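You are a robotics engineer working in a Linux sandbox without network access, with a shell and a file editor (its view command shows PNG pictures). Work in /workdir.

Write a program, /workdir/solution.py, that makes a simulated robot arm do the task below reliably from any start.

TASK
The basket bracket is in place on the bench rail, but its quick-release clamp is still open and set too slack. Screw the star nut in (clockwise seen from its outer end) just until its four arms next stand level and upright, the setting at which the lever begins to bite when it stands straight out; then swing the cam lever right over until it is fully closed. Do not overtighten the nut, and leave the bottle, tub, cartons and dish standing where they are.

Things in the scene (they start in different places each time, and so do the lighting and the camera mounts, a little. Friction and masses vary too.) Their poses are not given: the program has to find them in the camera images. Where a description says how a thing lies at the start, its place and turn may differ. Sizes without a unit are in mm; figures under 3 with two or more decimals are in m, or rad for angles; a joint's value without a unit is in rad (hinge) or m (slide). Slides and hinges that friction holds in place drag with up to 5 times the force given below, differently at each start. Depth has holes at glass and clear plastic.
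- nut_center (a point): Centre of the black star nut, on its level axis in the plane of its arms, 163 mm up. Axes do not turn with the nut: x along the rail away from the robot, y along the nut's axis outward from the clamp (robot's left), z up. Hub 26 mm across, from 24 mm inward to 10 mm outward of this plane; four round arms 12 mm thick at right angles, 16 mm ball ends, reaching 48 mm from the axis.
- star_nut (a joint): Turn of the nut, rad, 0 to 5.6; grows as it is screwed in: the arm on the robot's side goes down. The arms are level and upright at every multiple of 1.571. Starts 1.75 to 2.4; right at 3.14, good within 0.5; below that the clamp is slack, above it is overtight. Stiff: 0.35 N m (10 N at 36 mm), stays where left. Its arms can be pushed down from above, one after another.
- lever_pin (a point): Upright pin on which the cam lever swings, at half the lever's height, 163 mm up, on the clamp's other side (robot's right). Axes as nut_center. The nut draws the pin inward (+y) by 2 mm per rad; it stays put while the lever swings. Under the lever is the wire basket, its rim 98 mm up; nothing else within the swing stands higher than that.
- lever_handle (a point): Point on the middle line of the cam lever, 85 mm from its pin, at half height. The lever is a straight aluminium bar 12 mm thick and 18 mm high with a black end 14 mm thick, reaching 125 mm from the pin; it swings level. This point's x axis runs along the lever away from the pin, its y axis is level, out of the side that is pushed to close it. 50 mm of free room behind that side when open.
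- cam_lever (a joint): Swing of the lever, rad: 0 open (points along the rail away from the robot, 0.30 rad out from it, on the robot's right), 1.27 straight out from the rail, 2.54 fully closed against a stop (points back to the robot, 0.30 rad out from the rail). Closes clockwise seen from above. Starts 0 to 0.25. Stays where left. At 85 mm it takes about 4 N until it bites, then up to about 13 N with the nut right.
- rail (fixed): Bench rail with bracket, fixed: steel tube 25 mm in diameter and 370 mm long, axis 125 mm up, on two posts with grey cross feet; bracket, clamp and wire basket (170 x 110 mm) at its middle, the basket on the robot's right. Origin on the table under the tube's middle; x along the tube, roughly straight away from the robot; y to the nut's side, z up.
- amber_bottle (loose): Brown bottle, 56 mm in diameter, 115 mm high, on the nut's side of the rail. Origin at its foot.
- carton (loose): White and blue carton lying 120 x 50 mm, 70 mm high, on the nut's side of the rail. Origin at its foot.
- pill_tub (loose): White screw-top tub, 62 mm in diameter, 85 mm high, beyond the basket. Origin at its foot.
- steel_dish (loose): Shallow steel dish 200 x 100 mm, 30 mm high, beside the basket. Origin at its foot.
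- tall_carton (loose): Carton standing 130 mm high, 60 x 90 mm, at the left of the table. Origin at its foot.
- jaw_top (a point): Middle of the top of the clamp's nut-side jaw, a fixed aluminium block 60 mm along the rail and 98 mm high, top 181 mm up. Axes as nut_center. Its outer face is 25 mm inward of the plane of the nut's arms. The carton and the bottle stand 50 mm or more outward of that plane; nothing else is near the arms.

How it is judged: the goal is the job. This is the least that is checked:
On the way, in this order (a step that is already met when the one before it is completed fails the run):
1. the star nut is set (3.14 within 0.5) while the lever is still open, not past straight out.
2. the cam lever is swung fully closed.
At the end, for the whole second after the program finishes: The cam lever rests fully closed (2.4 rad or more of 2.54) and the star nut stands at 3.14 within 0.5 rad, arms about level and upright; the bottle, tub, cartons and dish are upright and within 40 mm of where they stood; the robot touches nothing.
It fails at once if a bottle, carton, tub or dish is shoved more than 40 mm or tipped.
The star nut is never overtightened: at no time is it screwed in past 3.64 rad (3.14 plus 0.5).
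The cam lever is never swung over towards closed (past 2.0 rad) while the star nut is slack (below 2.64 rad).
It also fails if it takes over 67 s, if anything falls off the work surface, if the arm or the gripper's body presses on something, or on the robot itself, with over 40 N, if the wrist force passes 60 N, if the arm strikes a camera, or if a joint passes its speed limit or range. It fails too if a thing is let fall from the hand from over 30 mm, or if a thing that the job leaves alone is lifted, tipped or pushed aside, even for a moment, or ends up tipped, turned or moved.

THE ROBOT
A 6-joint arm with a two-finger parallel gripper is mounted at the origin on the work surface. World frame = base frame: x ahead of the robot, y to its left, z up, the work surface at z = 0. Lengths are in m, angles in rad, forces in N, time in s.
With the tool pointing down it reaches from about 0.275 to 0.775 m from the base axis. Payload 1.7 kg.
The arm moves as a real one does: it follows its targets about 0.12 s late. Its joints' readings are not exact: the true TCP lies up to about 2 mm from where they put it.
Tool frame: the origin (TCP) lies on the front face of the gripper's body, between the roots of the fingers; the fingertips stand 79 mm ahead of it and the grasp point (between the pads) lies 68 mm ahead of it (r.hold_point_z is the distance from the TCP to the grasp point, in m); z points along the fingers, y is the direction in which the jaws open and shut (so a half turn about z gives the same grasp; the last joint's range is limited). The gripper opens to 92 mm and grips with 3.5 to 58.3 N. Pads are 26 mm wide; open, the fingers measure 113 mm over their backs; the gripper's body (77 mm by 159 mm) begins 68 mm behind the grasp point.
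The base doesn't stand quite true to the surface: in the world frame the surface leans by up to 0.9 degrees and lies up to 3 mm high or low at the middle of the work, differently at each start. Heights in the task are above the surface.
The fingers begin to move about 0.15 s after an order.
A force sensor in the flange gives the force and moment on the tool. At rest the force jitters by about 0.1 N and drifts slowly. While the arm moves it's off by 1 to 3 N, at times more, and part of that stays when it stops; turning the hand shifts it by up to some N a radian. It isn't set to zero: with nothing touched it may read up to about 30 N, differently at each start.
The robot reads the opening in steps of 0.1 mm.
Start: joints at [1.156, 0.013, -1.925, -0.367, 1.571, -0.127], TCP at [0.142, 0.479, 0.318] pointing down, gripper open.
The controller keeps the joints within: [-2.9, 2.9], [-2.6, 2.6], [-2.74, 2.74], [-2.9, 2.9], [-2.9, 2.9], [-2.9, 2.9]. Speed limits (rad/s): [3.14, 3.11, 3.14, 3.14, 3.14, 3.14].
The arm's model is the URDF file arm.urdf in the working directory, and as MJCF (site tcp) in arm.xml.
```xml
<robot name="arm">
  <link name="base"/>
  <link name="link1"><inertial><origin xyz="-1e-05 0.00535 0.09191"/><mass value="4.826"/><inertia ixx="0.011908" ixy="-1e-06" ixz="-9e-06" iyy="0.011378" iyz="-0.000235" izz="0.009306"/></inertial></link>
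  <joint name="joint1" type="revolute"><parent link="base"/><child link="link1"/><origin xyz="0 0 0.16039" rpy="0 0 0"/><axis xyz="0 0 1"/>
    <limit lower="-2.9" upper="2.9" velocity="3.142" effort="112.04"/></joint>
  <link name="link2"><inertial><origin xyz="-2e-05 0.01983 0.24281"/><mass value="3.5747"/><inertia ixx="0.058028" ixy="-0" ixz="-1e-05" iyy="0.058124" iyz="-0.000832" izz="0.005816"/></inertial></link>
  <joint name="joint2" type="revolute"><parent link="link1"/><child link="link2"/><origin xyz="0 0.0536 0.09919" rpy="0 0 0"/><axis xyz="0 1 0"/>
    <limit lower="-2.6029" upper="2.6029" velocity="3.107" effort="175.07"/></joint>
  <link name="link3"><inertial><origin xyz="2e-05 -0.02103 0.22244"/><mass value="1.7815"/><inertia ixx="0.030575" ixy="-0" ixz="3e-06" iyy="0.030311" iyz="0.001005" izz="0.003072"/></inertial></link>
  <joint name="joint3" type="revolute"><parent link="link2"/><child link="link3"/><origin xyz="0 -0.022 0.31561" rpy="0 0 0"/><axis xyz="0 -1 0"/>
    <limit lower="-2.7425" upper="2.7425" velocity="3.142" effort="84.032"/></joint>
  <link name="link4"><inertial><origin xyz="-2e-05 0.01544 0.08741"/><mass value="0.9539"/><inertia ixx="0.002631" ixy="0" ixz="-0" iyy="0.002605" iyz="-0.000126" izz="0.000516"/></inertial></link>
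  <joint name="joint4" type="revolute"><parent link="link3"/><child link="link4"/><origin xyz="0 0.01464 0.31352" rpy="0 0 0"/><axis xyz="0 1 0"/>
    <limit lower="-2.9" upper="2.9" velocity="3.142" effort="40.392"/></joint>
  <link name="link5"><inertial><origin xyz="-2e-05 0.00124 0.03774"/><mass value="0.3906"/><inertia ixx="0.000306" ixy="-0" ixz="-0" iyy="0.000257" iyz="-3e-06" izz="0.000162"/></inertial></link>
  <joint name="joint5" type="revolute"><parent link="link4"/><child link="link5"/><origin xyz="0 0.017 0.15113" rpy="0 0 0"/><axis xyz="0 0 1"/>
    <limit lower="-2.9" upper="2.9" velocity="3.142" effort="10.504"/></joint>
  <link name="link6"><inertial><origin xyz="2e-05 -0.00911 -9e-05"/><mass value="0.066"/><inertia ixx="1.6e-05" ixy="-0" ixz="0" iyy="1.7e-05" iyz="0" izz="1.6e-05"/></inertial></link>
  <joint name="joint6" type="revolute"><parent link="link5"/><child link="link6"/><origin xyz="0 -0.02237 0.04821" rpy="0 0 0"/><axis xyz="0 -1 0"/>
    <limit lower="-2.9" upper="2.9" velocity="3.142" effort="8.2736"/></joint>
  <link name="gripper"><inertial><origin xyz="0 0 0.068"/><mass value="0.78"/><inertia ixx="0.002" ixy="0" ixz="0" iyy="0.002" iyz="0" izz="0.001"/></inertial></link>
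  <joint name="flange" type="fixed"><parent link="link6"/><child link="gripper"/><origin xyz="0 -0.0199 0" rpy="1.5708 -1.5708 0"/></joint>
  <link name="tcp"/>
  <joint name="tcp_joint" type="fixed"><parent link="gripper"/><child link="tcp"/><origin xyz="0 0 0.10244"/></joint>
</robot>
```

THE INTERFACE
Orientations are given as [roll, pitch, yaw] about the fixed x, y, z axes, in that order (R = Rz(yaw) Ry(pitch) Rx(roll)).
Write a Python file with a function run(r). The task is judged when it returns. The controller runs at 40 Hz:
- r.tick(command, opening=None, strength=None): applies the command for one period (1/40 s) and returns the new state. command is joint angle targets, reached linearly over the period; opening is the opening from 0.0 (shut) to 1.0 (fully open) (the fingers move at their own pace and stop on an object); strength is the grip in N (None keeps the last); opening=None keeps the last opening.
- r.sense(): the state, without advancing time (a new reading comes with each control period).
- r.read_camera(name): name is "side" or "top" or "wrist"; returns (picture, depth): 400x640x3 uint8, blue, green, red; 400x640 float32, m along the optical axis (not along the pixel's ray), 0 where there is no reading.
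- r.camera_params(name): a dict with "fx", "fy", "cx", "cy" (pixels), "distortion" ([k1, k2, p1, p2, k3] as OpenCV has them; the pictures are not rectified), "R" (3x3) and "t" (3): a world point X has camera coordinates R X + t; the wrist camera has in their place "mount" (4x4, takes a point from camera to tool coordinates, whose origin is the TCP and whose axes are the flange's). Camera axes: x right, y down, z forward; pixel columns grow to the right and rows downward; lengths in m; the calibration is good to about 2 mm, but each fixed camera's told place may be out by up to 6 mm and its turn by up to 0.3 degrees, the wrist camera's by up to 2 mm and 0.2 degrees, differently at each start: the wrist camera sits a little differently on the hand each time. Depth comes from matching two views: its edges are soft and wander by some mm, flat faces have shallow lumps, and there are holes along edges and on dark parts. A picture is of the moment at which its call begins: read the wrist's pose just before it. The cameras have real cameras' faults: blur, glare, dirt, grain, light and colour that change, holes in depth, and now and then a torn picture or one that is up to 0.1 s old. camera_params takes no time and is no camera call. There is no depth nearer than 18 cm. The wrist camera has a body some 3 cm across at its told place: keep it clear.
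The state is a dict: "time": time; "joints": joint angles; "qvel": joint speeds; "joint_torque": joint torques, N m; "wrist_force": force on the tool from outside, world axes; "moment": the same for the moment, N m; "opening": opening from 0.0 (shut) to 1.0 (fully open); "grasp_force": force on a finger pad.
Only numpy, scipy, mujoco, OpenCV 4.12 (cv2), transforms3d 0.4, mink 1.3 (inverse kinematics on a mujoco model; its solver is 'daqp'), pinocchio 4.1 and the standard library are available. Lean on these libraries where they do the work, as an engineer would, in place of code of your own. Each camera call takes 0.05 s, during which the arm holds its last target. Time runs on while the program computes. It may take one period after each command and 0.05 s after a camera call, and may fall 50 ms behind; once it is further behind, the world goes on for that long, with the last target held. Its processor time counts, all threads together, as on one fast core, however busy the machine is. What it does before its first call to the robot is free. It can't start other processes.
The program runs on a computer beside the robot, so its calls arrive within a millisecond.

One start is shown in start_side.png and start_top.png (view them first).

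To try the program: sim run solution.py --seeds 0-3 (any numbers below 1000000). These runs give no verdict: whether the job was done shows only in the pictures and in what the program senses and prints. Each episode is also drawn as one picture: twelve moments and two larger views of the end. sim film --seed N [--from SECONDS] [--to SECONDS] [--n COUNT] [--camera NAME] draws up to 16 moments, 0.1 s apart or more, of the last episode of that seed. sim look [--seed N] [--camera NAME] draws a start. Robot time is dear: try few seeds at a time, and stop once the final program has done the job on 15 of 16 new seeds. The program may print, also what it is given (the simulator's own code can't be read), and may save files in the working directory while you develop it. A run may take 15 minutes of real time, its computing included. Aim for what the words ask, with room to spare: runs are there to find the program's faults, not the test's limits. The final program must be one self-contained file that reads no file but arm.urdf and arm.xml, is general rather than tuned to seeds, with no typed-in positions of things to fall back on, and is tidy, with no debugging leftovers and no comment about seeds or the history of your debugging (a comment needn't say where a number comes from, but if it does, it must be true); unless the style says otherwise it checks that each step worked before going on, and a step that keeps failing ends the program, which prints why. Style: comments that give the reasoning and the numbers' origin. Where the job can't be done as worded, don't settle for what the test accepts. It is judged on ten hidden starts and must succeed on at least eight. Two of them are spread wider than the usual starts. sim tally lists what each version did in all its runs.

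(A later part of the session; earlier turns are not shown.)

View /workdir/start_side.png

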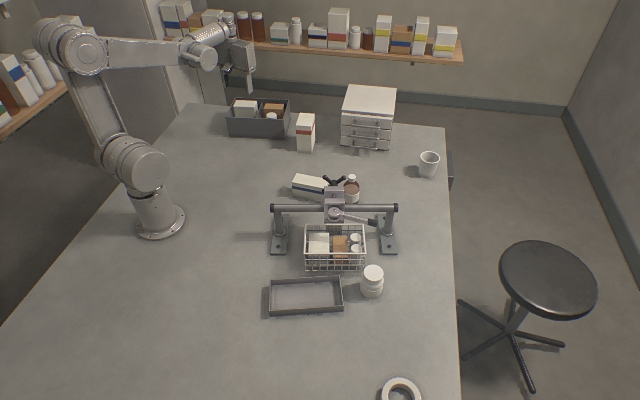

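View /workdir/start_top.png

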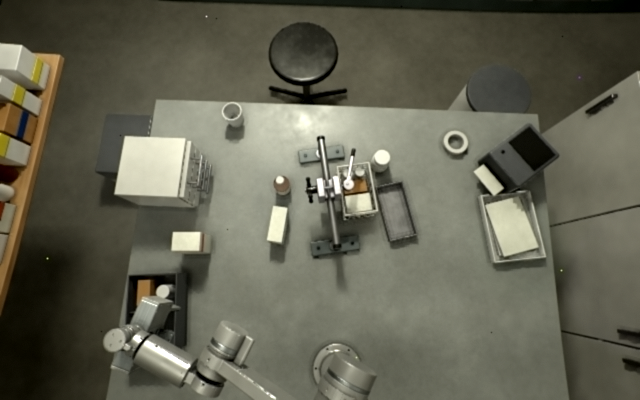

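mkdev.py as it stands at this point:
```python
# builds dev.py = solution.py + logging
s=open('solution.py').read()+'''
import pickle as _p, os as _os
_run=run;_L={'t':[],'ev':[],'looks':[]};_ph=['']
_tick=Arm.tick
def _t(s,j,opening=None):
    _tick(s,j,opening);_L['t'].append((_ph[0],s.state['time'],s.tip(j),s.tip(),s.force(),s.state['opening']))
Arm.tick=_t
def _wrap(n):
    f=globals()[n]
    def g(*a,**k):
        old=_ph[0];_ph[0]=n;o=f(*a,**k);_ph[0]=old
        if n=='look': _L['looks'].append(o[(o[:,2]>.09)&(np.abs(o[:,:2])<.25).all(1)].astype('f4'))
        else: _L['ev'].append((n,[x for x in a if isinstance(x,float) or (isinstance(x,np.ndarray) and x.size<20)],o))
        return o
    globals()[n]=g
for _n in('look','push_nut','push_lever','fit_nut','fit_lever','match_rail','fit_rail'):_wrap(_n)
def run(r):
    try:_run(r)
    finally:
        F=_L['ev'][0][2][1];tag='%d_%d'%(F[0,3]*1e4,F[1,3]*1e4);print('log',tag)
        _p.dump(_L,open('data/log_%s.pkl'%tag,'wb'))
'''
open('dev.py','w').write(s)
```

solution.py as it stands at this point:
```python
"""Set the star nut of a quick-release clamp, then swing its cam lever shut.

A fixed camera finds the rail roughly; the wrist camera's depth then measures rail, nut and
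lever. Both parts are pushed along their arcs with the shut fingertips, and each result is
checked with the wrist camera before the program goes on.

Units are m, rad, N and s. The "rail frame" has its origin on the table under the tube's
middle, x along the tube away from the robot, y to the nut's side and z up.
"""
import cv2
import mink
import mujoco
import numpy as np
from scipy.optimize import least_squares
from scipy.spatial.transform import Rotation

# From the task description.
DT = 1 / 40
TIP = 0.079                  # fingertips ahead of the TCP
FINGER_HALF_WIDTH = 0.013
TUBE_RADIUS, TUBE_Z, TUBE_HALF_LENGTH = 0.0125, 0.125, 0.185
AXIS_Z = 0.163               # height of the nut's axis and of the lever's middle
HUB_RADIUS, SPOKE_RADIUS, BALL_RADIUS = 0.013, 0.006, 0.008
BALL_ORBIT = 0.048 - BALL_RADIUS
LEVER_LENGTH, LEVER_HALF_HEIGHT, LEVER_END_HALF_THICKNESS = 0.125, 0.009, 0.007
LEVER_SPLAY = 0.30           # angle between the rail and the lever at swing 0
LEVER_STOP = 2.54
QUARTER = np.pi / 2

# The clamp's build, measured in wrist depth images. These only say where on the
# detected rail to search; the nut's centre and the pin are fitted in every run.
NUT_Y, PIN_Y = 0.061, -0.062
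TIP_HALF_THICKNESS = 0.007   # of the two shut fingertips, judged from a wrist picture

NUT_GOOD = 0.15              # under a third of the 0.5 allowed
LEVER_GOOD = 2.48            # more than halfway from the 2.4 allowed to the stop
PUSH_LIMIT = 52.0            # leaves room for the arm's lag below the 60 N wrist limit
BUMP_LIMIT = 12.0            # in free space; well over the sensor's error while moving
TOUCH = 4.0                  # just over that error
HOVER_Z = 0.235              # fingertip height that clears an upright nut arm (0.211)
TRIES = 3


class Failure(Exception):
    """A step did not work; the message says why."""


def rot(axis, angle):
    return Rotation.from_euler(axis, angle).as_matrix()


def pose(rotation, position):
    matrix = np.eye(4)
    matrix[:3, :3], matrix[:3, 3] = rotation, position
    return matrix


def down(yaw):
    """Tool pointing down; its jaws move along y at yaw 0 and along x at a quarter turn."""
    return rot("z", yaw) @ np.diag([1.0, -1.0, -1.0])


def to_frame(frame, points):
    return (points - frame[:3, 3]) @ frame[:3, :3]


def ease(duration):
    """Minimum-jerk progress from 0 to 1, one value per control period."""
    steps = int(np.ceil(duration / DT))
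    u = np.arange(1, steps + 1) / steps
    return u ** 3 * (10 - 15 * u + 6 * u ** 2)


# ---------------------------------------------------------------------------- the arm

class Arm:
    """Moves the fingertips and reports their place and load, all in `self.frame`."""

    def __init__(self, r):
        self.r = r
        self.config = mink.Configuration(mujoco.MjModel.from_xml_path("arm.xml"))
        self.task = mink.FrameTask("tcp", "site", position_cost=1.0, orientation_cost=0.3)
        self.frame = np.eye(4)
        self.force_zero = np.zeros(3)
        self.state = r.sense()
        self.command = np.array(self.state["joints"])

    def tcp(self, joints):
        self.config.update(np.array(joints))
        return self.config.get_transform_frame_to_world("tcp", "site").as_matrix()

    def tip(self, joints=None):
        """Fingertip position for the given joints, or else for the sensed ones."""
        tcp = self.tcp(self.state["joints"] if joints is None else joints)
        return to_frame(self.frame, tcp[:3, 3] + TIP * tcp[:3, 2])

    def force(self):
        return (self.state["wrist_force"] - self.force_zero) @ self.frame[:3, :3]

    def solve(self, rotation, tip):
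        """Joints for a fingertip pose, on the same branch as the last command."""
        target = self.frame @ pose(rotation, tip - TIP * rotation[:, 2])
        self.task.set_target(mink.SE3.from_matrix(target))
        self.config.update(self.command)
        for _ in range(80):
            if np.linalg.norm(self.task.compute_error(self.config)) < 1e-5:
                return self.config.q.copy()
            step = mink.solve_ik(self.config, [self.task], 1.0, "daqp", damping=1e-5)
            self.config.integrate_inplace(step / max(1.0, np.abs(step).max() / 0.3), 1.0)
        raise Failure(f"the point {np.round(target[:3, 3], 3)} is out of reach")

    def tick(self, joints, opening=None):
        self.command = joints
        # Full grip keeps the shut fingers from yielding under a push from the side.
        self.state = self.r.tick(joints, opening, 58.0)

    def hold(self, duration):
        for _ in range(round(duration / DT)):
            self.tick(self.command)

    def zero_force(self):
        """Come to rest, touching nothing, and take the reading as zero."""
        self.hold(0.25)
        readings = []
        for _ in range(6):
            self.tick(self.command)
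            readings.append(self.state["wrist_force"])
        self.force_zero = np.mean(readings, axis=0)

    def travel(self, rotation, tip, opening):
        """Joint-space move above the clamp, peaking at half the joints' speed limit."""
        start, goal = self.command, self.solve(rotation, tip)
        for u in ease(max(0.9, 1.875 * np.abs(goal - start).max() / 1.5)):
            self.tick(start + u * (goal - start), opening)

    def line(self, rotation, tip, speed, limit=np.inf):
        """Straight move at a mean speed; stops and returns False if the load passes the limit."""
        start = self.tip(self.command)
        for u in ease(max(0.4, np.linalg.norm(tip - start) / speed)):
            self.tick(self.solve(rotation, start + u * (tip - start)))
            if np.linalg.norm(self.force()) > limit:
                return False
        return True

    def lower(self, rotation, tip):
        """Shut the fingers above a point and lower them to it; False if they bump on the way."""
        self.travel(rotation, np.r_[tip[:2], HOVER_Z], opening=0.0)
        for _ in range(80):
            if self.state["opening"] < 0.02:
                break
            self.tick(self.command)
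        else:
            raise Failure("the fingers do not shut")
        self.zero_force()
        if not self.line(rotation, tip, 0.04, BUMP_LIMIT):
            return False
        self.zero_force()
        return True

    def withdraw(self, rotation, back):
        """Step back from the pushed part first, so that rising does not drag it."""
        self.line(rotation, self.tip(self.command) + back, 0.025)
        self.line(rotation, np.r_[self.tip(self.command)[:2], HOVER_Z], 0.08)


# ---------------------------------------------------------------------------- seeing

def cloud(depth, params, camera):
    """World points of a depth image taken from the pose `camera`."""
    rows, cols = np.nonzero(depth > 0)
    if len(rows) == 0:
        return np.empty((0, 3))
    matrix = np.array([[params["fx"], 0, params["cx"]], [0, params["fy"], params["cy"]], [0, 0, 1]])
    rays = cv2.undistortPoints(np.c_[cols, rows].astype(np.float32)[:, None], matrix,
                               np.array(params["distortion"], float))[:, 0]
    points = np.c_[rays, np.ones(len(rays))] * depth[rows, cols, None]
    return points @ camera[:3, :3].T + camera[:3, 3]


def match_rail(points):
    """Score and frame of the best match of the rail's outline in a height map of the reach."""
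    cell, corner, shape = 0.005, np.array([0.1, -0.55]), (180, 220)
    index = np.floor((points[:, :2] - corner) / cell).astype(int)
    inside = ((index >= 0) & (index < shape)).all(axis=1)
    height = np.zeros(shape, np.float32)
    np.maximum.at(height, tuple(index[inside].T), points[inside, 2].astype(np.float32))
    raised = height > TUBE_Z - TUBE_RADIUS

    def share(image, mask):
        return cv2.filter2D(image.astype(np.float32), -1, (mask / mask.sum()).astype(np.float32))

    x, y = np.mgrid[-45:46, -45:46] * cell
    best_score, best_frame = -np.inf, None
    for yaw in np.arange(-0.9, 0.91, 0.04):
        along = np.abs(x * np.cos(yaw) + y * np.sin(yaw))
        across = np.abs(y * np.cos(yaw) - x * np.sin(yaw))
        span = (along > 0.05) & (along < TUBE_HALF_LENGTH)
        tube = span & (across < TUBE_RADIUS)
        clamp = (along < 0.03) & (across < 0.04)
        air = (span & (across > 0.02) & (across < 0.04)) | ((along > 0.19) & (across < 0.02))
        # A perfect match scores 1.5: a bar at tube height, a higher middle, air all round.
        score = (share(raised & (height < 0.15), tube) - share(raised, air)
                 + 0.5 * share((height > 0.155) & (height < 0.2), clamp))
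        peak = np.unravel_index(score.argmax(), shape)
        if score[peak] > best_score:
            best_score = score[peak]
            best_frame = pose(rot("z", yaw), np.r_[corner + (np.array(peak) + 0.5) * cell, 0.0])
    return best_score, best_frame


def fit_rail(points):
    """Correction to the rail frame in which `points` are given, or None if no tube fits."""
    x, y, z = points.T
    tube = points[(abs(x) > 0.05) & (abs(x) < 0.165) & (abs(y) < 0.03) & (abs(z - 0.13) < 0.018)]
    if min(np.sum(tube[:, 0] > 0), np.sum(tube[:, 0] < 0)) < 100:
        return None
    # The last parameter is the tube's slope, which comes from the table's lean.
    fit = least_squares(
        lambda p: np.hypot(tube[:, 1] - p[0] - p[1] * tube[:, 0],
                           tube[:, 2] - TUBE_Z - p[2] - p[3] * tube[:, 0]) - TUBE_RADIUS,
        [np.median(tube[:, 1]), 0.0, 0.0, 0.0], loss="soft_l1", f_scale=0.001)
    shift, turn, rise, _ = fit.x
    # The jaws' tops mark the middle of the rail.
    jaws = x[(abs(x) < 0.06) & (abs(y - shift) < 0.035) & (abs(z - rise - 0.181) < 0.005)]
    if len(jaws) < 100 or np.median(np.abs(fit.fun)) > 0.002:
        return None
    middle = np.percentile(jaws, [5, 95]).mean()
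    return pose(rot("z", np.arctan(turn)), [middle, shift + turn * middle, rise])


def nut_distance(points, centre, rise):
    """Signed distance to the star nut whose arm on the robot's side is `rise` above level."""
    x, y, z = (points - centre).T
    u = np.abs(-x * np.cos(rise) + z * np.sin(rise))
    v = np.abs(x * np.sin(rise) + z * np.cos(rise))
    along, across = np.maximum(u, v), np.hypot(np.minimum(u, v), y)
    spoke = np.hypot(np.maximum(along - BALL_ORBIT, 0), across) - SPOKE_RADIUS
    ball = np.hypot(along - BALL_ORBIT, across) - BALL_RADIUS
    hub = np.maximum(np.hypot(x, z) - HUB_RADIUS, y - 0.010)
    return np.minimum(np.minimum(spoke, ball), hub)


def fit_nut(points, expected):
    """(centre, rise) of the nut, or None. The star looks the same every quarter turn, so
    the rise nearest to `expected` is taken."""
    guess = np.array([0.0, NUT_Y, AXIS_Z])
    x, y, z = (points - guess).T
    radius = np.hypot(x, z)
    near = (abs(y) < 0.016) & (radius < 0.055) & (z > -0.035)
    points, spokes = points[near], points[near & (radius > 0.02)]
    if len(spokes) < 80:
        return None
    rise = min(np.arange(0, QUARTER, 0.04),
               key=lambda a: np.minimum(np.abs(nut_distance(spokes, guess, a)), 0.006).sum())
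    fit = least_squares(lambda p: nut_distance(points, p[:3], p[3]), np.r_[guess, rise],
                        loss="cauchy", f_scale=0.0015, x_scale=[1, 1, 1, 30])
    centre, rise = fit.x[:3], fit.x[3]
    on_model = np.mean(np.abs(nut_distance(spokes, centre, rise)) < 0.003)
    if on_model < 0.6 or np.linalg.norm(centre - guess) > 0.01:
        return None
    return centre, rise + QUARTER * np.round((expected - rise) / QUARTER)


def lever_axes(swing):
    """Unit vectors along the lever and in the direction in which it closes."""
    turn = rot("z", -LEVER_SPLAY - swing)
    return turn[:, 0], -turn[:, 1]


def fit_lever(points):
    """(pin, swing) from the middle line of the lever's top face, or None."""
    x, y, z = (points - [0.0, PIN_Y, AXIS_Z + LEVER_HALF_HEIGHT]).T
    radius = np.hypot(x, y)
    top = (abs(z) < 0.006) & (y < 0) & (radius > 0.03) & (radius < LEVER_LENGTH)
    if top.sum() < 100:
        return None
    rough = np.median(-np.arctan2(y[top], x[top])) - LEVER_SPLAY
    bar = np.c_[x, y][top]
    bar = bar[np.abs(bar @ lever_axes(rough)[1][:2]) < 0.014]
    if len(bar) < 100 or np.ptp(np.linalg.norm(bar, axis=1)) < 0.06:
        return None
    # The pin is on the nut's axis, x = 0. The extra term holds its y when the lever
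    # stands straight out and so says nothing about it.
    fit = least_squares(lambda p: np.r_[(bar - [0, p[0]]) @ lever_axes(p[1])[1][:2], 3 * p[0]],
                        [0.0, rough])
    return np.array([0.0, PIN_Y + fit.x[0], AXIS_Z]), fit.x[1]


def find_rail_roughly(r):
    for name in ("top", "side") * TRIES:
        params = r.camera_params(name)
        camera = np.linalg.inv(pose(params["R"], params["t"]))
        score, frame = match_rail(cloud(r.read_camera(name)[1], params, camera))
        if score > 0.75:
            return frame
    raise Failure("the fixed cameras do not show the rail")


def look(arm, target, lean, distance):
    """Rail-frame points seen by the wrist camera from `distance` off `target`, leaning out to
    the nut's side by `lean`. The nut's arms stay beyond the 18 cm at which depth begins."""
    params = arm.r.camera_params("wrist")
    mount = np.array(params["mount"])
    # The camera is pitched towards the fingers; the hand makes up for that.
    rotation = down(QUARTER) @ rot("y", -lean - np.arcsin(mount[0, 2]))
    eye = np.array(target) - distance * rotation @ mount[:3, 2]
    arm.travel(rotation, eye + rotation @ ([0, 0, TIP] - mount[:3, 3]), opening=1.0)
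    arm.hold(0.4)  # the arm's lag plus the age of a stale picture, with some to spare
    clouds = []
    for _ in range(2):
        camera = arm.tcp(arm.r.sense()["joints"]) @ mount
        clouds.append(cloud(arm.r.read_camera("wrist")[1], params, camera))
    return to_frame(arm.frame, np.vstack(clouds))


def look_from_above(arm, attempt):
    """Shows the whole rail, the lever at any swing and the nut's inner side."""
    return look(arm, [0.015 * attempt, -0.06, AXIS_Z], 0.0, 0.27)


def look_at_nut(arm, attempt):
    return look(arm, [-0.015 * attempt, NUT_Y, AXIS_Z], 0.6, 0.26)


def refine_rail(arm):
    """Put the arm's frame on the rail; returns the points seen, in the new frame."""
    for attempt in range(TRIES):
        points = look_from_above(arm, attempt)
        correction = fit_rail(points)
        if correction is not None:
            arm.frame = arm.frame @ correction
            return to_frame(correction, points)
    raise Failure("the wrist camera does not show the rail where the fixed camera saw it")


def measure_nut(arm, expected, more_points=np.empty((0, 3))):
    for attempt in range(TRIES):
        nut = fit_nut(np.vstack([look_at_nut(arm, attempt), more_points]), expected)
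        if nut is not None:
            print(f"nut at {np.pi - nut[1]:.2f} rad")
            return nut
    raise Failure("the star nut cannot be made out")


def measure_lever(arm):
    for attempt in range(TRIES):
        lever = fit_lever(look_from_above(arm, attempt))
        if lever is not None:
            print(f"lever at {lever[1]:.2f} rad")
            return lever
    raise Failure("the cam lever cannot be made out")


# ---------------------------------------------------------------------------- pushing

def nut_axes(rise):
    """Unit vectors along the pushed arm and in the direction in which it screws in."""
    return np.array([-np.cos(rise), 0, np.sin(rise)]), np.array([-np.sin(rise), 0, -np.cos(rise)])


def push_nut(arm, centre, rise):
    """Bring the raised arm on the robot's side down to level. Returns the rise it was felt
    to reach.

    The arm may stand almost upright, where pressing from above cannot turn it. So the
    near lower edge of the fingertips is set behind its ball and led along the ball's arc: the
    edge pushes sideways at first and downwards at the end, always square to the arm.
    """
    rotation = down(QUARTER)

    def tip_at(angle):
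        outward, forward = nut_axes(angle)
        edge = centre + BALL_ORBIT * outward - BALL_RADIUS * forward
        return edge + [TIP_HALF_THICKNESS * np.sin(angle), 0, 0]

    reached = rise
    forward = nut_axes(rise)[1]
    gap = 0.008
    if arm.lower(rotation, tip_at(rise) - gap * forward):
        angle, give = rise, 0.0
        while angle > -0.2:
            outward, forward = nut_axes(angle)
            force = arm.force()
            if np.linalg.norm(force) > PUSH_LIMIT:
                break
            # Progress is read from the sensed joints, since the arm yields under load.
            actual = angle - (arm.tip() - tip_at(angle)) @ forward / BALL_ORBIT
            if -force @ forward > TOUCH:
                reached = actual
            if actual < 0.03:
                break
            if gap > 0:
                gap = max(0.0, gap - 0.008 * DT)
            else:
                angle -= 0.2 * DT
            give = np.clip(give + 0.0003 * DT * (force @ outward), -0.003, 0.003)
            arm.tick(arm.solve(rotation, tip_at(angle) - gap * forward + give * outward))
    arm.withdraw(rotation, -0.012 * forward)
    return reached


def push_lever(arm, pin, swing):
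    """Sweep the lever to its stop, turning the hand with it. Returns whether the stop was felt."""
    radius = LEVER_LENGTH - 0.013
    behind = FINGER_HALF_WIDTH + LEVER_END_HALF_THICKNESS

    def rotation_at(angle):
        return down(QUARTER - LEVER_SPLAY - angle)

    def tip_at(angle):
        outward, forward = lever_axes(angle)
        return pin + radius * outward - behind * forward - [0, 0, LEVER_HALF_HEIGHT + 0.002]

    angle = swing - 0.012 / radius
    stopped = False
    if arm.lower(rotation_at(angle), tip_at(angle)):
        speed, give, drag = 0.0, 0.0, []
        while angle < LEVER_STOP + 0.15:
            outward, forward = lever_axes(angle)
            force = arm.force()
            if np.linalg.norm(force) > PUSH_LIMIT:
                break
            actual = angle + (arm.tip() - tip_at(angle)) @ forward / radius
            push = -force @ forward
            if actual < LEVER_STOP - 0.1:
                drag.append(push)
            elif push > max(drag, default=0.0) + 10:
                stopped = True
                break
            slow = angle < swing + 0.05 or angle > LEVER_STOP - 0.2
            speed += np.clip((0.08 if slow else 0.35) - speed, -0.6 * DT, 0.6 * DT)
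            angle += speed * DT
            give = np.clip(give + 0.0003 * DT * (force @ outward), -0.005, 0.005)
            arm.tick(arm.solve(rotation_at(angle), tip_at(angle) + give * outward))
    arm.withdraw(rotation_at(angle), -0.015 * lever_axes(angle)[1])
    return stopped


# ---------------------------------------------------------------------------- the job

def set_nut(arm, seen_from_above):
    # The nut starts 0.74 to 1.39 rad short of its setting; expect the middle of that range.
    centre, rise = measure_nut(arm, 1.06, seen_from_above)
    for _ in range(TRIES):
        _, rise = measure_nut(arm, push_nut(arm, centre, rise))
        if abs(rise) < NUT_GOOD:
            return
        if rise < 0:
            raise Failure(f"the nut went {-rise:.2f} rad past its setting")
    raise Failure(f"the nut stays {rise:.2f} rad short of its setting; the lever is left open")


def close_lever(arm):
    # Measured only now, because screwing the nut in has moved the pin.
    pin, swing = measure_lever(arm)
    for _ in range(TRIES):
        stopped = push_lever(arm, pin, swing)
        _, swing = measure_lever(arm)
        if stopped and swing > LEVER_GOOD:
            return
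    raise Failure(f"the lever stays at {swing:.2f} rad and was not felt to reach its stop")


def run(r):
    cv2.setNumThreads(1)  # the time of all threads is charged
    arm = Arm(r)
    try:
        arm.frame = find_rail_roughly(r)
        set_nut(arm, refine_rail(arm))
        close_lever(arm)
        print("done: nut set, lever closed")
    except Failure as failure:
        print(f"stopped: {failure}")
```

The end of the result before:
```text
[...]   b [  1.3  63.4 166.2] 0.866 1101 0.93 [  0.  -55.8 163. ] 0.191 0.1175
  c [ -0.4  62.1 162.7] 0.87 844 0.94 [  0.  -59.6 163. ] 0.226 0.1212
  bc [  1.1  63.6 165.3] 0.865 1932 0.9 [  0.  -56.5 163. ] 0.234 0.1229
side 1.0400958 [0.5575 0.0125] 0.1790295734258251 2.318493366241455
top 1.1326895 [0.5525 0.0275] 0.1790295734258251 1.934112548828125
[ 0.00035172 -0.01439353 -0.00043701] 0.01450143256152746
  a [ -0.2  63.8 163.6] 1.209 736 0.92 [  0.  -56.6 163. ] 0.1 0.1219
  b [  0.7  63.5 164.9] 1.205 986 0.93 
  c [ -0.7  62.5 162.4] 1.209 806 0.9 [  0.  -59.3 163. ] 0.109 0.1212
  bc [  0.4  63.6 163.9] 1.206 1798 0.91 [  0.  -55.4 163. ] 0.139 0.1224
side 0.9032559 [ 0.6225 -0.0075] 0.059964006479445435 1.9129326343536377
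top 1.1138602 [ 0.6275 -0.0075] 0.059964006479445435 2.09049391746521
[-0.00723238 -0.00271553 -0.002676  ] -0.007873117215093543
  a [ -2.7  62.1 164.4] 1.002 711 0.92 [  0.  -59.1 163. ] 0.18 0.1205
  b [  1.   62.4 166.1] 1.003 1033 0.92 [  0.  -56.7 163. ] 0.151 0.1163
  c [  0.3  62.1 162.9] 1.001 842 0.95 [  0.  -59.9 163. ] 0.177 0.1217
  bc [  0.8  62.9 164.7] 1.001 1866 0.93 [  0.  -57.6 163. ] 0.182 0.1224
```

```bash
cd /workdir; sed -i 's/NUT_Y, PIN_Y = 0.061, -0.062/NUT_Y, PIN_Y = 0.063, -0.058/' solution.py; python mkdev.py; sim run dev.py --seeds 1
cat > rep.py <<'E'
import pickle,sys,numpy as np,glob,os
np.set_printoptions(precision=1,suppress=True,linewidth=150)
f=sorted(glob.glob('data/log_*'),key=os.path.getmtime)[-int(sys.argv[1])];L=pickle.load(open(f,'rb'));print(f)
for n,a,o in L['ev']:
    if n in('fit_nut','fit_lever'): print(n,None if o is None else (o[0]*1e3,round(float(o[1]),3)))
    if n.startswith('push'):print(n,o)
c=[a[0] for n,a,o in L['ev'] if n=='push_nut'][0];p=[a[0] for n,a,o in L['ev'] if n=='push_lever']
for i,(ph,t,cm,tip,F,op) in enumerate(L['t']):
    if i%8 or tip[2]>.23 or ph not in sys.argv[2:]:continue
    if ph=='push_nut':
        d=tip-c;a=np.arctan2(d[2],-d[0]);o=np.array([-np.cos(a),0,np.sin(a)]);w=np.array([-np.sin(a),0,-np.cos(a)])
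        print('N %.1f'%t,d*1e3,(cm-tip)*1e3,F,'|%.1f|'%np.linalg.norm(F),'%.3f'%op)
    if ph=='push_lever':
        d=tip-p[0];a=-np.arctan2(d[1],d[0]);o=np.array([np.cos(a),-np.sin(a),0]);w=np.array([-np.sin(a),-np.cos(a),0]);a+=np.arctan2(20,112)
        o=np.array([np.cos(a),-np.sin(a),0]);w=np.array([-np.sin(a),-np.cos(a),0])
        print('L %.1f a %.3f r %.1f lag %.1f push %.1f rad %.1f z %.1f'%(t,a-.3,np.hypot(*d[:2])*1e3,(cm-tip)@w*1e3,-F@w,F@o,F[2]))
E
python rep.py 1 push_nut push_lever
```

```text
seed 1: ran (41.7 s, 1.0 s of it while the program computed)
  peaks (forces smoothed over 0.04 s; joint_speed as a share of its limit): {'wrist_N': 29.87, 'joint_speed': 0.47}
  printed:
    nut at 1.94 rad
    nut at 3.08 rad
    lever at 0.11 rad
    lever at 2.55 rad
    done: nut set, lever closed
    log 5525_274
seed 1 drawn, picture: /workdir/pics/film_5_1.png
1 run
data/log_5525_274.pkl
fit_nut (array([  0.7,  63.5, 163.6]), 1.204)
push_nut 0.02616417562782808
fit_nut (array([  0.8,  63.4, 164.6]), 0.064)
fit_lever (array([  0. , -56.6, 163. ]), 0.108)
push_lever True
fit_lever (array([  0. , -58.6, 163. ]), 2.552)
N 7.0 [ 8.6 -0.2 65.8] [-1.4  0.2 -9.5] [ 0.3 -0.5  0.6] |0.9| 0.004
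N 7.2 [ 7.   0.  49.5] [ 0.2 -0.  -4.6] [-0.3 -0.4 -0.3] |0.6| 0.004
N 7.4 [ 6.9  0.  42.9] [ 0.2 -0.   0.2] [ 0.2 -0.7  0.2] |0.8| 0.004
N 7.6 [ 7.3 -0.1 43.1] [-0.1  0.1  0. ] [-0.  -0.3  0.4] |0.5| 0.004
N 7.8 [ 7.3 -0.1 43.1] [-0.5  0.1 -0.2] [-0.3  0.   0.6] |0.6| 0.004
N 8.0 [ 5.9  0.2 41.1] [-0.7 -0.2  1.3] [0.4 0.2 0.5] |0.6| 0.004
N 8.2 [ 4.4 -0.  40.6] [-0.6  0.   1.2] [ 0.7  0.4 -0.2] |0.8| 0.004
N 8.4 [ 3.1 -0.  41.3] [-0.8  0.  -0.1] [ 0.6 -0.   0.1] |0.6| 0.004
N 8.6 [ 1.6 -0.  40.9] [-0.8  0.  -0.3] [ 1.3  0.5 -0.4] |1.5| 0.004
N 8.8 [ 0.8  0.  41.2] [-1.3 -0.  -1.1] [ 5.   0.2 -0. ] |5.0| 0.004
N 9.0 [ 0.  -0.1 41.5] [-2.2  0.1 -1.9] [8.2 0.  0.8] |8.3| 0.004
N 9.2 [-1.3 -0.  41.5] [-2.5  0.  -2.3] [8.5 0.1 1.6] |8.6| 0.004
N 9.4 [-2.9 -0.1 41.1] [-2.5  0.1 -2.5] [8.2 0.3 1.5] |8.3| 0.004
N 9.6 [-4.5 -0.  40.6] [-2.6  0.  -2.6] [8.4 0.4 2.3] |8.8| 0.004
N 9.8 [-6. -0. 40.] [-2.6  0.  -2.7] [7.7 0.2 3. ] |8.3| 0.004
N 10.0 [-7.5 -0.1 39.5] [-2.7  0.1 -2.8] [7.9 0.3 2.3] |8.3| 0.004
N 10.2 [-9.  -0.1 38.8] [-2.7  0.1 -2.9] [8.3 0.  3.3] |8.9| 0.004
N 10.4 [-10.5  -0.1  38.1] [-2.7  0.1 -3. ] [8.1 0.4 3.2] |8.7| 0.004
N 10.6 [-11.9  -0.   37.3] [-2.8  0.  -3.1] [8.3 0.3 3.4] |9.0| 0.004
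N 10.8 [-13.3  -0.1  36.4] [-2.8  0.1 -3.2] [7.5 0.4 3.8] |8.5| 0.004
N 11.0 [-14.7  -0.1  35.6] [-2.8  0.1 -3.4] [7.6 0.1 4. ] |8.6| 0.004
N 11.2 [-16.1  -0.1  34.6] [-2.8  0.1 -3.4] [7.5 0.4 4.4] |8.7| 0.004
N 11.4 [-17.3  -0.1  33.6] [-2.8  0.1 -3.5] [7.4 0.3 4.6] |8.7| 0.004
N 11.6 [-18.6  -0.1  32.6] [-2.8  0.1 -3.6] [7.  0.7 4.9] |8.5| 0.004
N 11.8 [-19.8  -0.1  31.5] [-2.8  0.1 -3.6] [6.6 0.4 4.7] |8.2| 0.004
N 12.0 [-21.   -0.1  30.4] [-2.8  0.1 -3.7] [ 6.9 -0.4  4.7] |8.4| 0.004
N 12.2 [-22.1  -0.1  29.2] [-2.8  0.1 -3.7] [6.7 0.6 5.1] |8.4| 0.004
N 12.4 [-23.2  -0.1  28. ] [-2.8  0.1 -3.8] [6.4 0.1 5.8] |8.6| 0.004
N 12.6 [-24.3  -0.1  26.8] [-2.8  0.1 -3.8] [5.  0.6 7.2] |8.8| 0.004
N 12.8 [-25.3  -0.1  25.6] [-2.9  0.1 -3.9] [4.8 0.7 7.2] |8.6| 0.004
N 13.0 [-26.5  -0.1  24.4] [-2.9  0.1 -3.9] [ 5.  -0.1  7.1] |8.7| 0.004
N 13.2 [-27.6  -0.1  23.1] [-2.8  0.1 -3.9] [4.9 0.1 6.9] |8.5| 0.004
N 13.4 [-28.6  -0.1  21.8] [-2.8  0.1 -3.9] [5.6 0.1 6.7] |8.8| 0.004
N 13.6 [-29.5  -0.2  20.6] [-2.9  0.2 -4. ] [6.1 0.3 6.5] |8.9| 0.004
N 13.8 [-30.4  -0.2  19.2] [-2.9  0.2 -4. ] [6.5 0.4 6. ] |8.9| 0.004
N 14.0 [-31.3  -0.2  17.9] [-2.9  0.2 -4.1] [4.8 0.4 7.1] |8.6| 0.004
N 14.2 [-32.1  -0.2  16.6] [-2.9  0.2 -4.3] [5.7 0.4 6.9] |9.0| 0.004
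N 14.4 [-32.8  -0.2  15.4] [-2.9  0.2 -4.5] [5.6 0.5 6.7] |8.8| 0.004
N 14.6 [-33.4  -0.2  14.4] [-3.   0.2 -4.9] [6.2 0.6 6.4] |8.9| 0.004
N 14.8 [-33.9  -0.2  13.4] [-3.1  0.2 -5.5] [6.2 0.6 6.6] |9.0| 0.004
N 15.0 [-34.4  -0.3  12.6] [-3.2  0.3 -6.1] [6.2 0.3 6.9] |9.3| 0.004
N 15.2 [-34.8  -0.3  11.8] [-3.3  0.3 -6.8] [5.9 0.1 6.9] |9.0| 0.004
N 15.4 [-35.   -0.3  11.2] [-3.5  0.3 -7.7] [6.5 0.5 7. ] |9.6| 0.004
N 15.6 [-35.5  -0.3   9.6] [-3.4  0.3 -7.2] [5.7 0.2 7. ] |9.0| 0.004
N 15.8 [-36.1  -0.3   8.9] [-3.6  0.3 -0.7] [ 5.9 -0.5  6.6] |8.8| 0.004
N 16.0 [-41.5   0.4  10.1] [ 0.9 -0.4  4. ] [ 0.  -0.6 -0.5] |0.8| 0.004
N 16.2 [-40.9   0.2  14.2] [ 0.3 -0.2  3.7] [-0.2 -0.1 -0.6] |0.6| 0.004
N 16.4 [-41.6   0.3  25.1] [ 1.  -0.3 15.9] [ 0.2  0.1 -1. ] |1.0| 0.004
N 16.6 [-40.4   0.1  54.2] [-0.2 -0.1 11.8] [ 0.1  0.2 -0.6] |0.6| 0.004
L 21.6 a 0.001 r 114.0 lag 0.0 push 0.2 rad -0.2 z -0.0
L 21.8 a 0.001 r 113.8 lag 0.0 push 1.2 rad 0.5 z 0.6
L 22.0 a 0.001 r 113.8 lag -0.0 push 0.6 rad 0.2 z -0.3
L 22.2 a 0.001 r 113.7 lag -0.0 push 0.4 rad 0.3 z 0.3
L 22.4 a 0.001 r 113.7 lag -0.0 push 1.1 rad -0.2 z 0.1
L 22.6 a 0.001 r 113.7 lag -0.0 push 1.5 rad -0.0 z 0.5
L 22.8 a 0.001 r 113.8 lag -0.0 push 1.1 rad 0.1 z 0.1
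L 23.0 a 0.001 r 113.8 lag -0.0 push 0.9 rad 0.2 z 0.3
L 23.2 a 0.001 r 113.9 lag 0.0 push 1.3 rad 0.3 z 0.4
L 23.4 a 0.001 r 113.8 lag 0.1 push -0.1 rad 0.2 z -0.1
L 23.6 a 0.001 r 113.8 lag 1.7 push -0.0 rad 0.0 z 0.0
L 23.8 a 0.001 r 113.7 lag 3.6 push -0.1 rad 0.1 z -0.2
L 24.0 a 0.026 r 113.3 lag 2.5 push 0.7 rad -0.1 z -0.4
L 24.2 a 0.053 r 113.7 lag 1.3 push -0.2 rad -0.4 z 0.0
L 24.4 a 0.072 r 113.9 lag 1.0 push -0.1 rad -0.2 z -0.9
L 24.6 a 0.088 r 113.8 lag 1.0 push -0.3 rad -0.3 z -0.8
L 24.8 a 0.095 r 113.9 lag 2.0 push 4.4 rad 0.4 z -1.1
L 25.0 a 0.115 r 113.8 lag 1.6 push 3.8 rad 0.4 z -0.6
L 25.2 a 0.134 r 113.7 lag 1.1 push 4.0 rad -0.6 z 0.1
L 25.4 a 0.151 r 113.7 lag 1.1 push 3.8 rad -1.7 z 0.2
L 25.6 a 0.173 r 113.8 lag 2.3 push 3.8 rad -3.1 z 0.4
L 25.8 a 0.215 r 114.0 lag 3.9 push 3.6 rad -3.8 z -0.2
L 26.0 a 0.281 r 114.1 lag 4.4 push 3.4 rad -0.6 z 3.5
L 26.2 a 0.354 r 113.5 lag 3.9 push 4.1 rad 2.9 z 0.1
L 26.4 a 0.424 r 113.4 lag 3.9 push 2.8 rad 0.5 z 0.3
L 26.6 a 0.495 r 113.2 lag 3.8 push 3.4 rad 1.4 z -1.5
L 26.8 a 0.564 r 113.1 lag 3.9 push 1.9 rad 0.3 z -1.3
L 27.0 a 0.634 r 113.1 lag 4.0 push 2.6 rad -0.6 z -2.4
L 27.2 a 0.703 r 113.0 lag 4.0 push 2.1 rad -1.7 z -3.3
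L 27.4 a 0.772 r 113.0 lag 4.1 push 2.3 rad -2.6 z -3.5
L 27.6 a 0.842 r 113.2 lag 4.2 push 2.0 rad -2.2 z -3.3
L 27.8 a 0.911 r 113.1 lag 4.2 push 0.8 rad -2.5 z -3.2
L 28.0 a 0.981 r 113.0 lag 4.2 push 1.0 rad -2.0 z -2.6
L 28.2 a 1.050 r 112.9 lag 4.2 push 1.3 rad -3.0 z -3.1
L 28.4 a 1.120 r 112.8 lag 4.3 push 0.9 rad -2.1 z -3.0
L 28.6 a 1.189 r 112.7 lag 4.3 push 0.7 rad -1.9 z -2.6
L 28.8 a 1.259 r 112.7 lag 4.4 push 0.6 rad -2.7 z -2.2
L 29.0 a 1.328 r 112.6 lag 4.4 push 1.4 rad -2.5 z -2.1
L 29.2 a 1.397 r 112.6 lag 4.5 push 0.9 rad -1.7 z -3.1
L 29.4 a 1.466 r 112.6 lag 4.7 push 1.2 rad -2.2 z -3.9
L 29.6 a 1.535 r 112.6 lag 4.8 push 2.4 rad -1.4 z -3.5
L 29.8 a 1.604 r 112.6 lag 4.9 push 1.8 rad -0.9 z -4.2
L 30.0 a 1.673 r 112.6 lag 5.0 push 2.7 rad -1.3 z -4.1
L 30.2 a 1.742 r 112.6 lag 5.1 push 2.2 rad -1.2 z -4.6
L 30.4 a 1.810 r 112.7 lag 5.3 push 3.1 rad -1.7 z -4.4
L 30.6 a 1.879 r 112.7 lag 5.5 push 3.6 rad -0.9 z -4.2
L 30.8 a 1.947 r 112.8 lag 5.7 push 3.7 rad 0.1 z -3.6
L 31.0 a 2.015 r 112.9 lag 5.9 push 4.0 rad 0.0 z -4.4
L 31.2 a 2.083 r 113.0 lag 6.1 push 3.4 rad -3.0 z -4.4
L 31.4 a 2.148 r 113.6 lag 6.8 push 3.7 rad -3.5 z -3.8
L 31.6 a 2.209 r 114.6 lag 7.9 push 3.8 rad -3.4 z -4.0
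L 31.8 a 2.274 r 114.7 lag 8.4 push 3.6 rad -1.3 z -2.7
L 32.0 a 2.334 r 114.8 lag 7.7 push 4.8 rad -0.4 z -3.3
L 32.2 a 2.374 r 114.8 lag 6.6 push 5.0 rad 0.8 z -3.3
L 32.4 a 2.395 r 114.8 lag 6.0 push 3.3 rad 1.1 z -2.1
L 32.6 a 2.409 r 114.9 lag 6.3 push 4.9 rad 1.3 z -2.9
L 32.8 a 2.424 r 114.9 lag 6.4 push 4.3 rad 1.3 z -2.1
L 33.0 a 2.439 r 114.9 lag 6.5 push 4.2 rad 1.8 z -1.6
L 33.2 a 2.454 r 114.9 lag 6.6 push 4.6 rad 1.4 z -1.8
L 33.4 a 2.470 r 114.9 lag 6.7 push 3.4 rad 0.5 z -2.3
L 33.6 a 2.486 r 114.9 lag 6.6 push 3.5 rad 2.4 z -1.6
L 33.8 a 2.500 r 115.0 lag 6.9 push 5.5 rad 1.3 z -2.4
L 34.0 a 2.515 r 115.0 lag 6.9 push 5.8 rad 1.7 z -2.0
L 34.2 a 2.531 r 115.0 lag 7.0 push 5.0 rad 2.4 z -1.9
L 34.4 a 2.545 r 115.1 lag 7.3 push 8.5 rad 0.3 z -4.5
L 34.6 a 2.548 r 115.4 lag 8.1 push 19.2 rad -5.8 z -11.8
L 34.8 a 2.549 r 115.4 lag 3.0 push 19.8 rad -5.5 z -13.4
L 35.0 a 2.523 r 115.2 lag -2.4 push -4.6 rad 4.2 z 0.2
L 35.2 a 2.486 r 115.3 lag 0.3 push -5.3 rad 3.6 z -0.2
L 35.4 a 2.492 r 115.5 lag -0.4 push -5.5 rad 3.7 z -0.8
L 35.6 a 2.493 r 115.5 lag -0.5 push -4.8 rad 3.9 z -0.4
L 35.8 a 2.487 r 115.2 lag 0.1 push -5.5 rad 3.1 z -0.5
L 36.0 a 2.483 r 114.9 lag 0.5 push -5.3 rad 4.3 z -0.2
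```

View /workdir/pics/film_5_1.png

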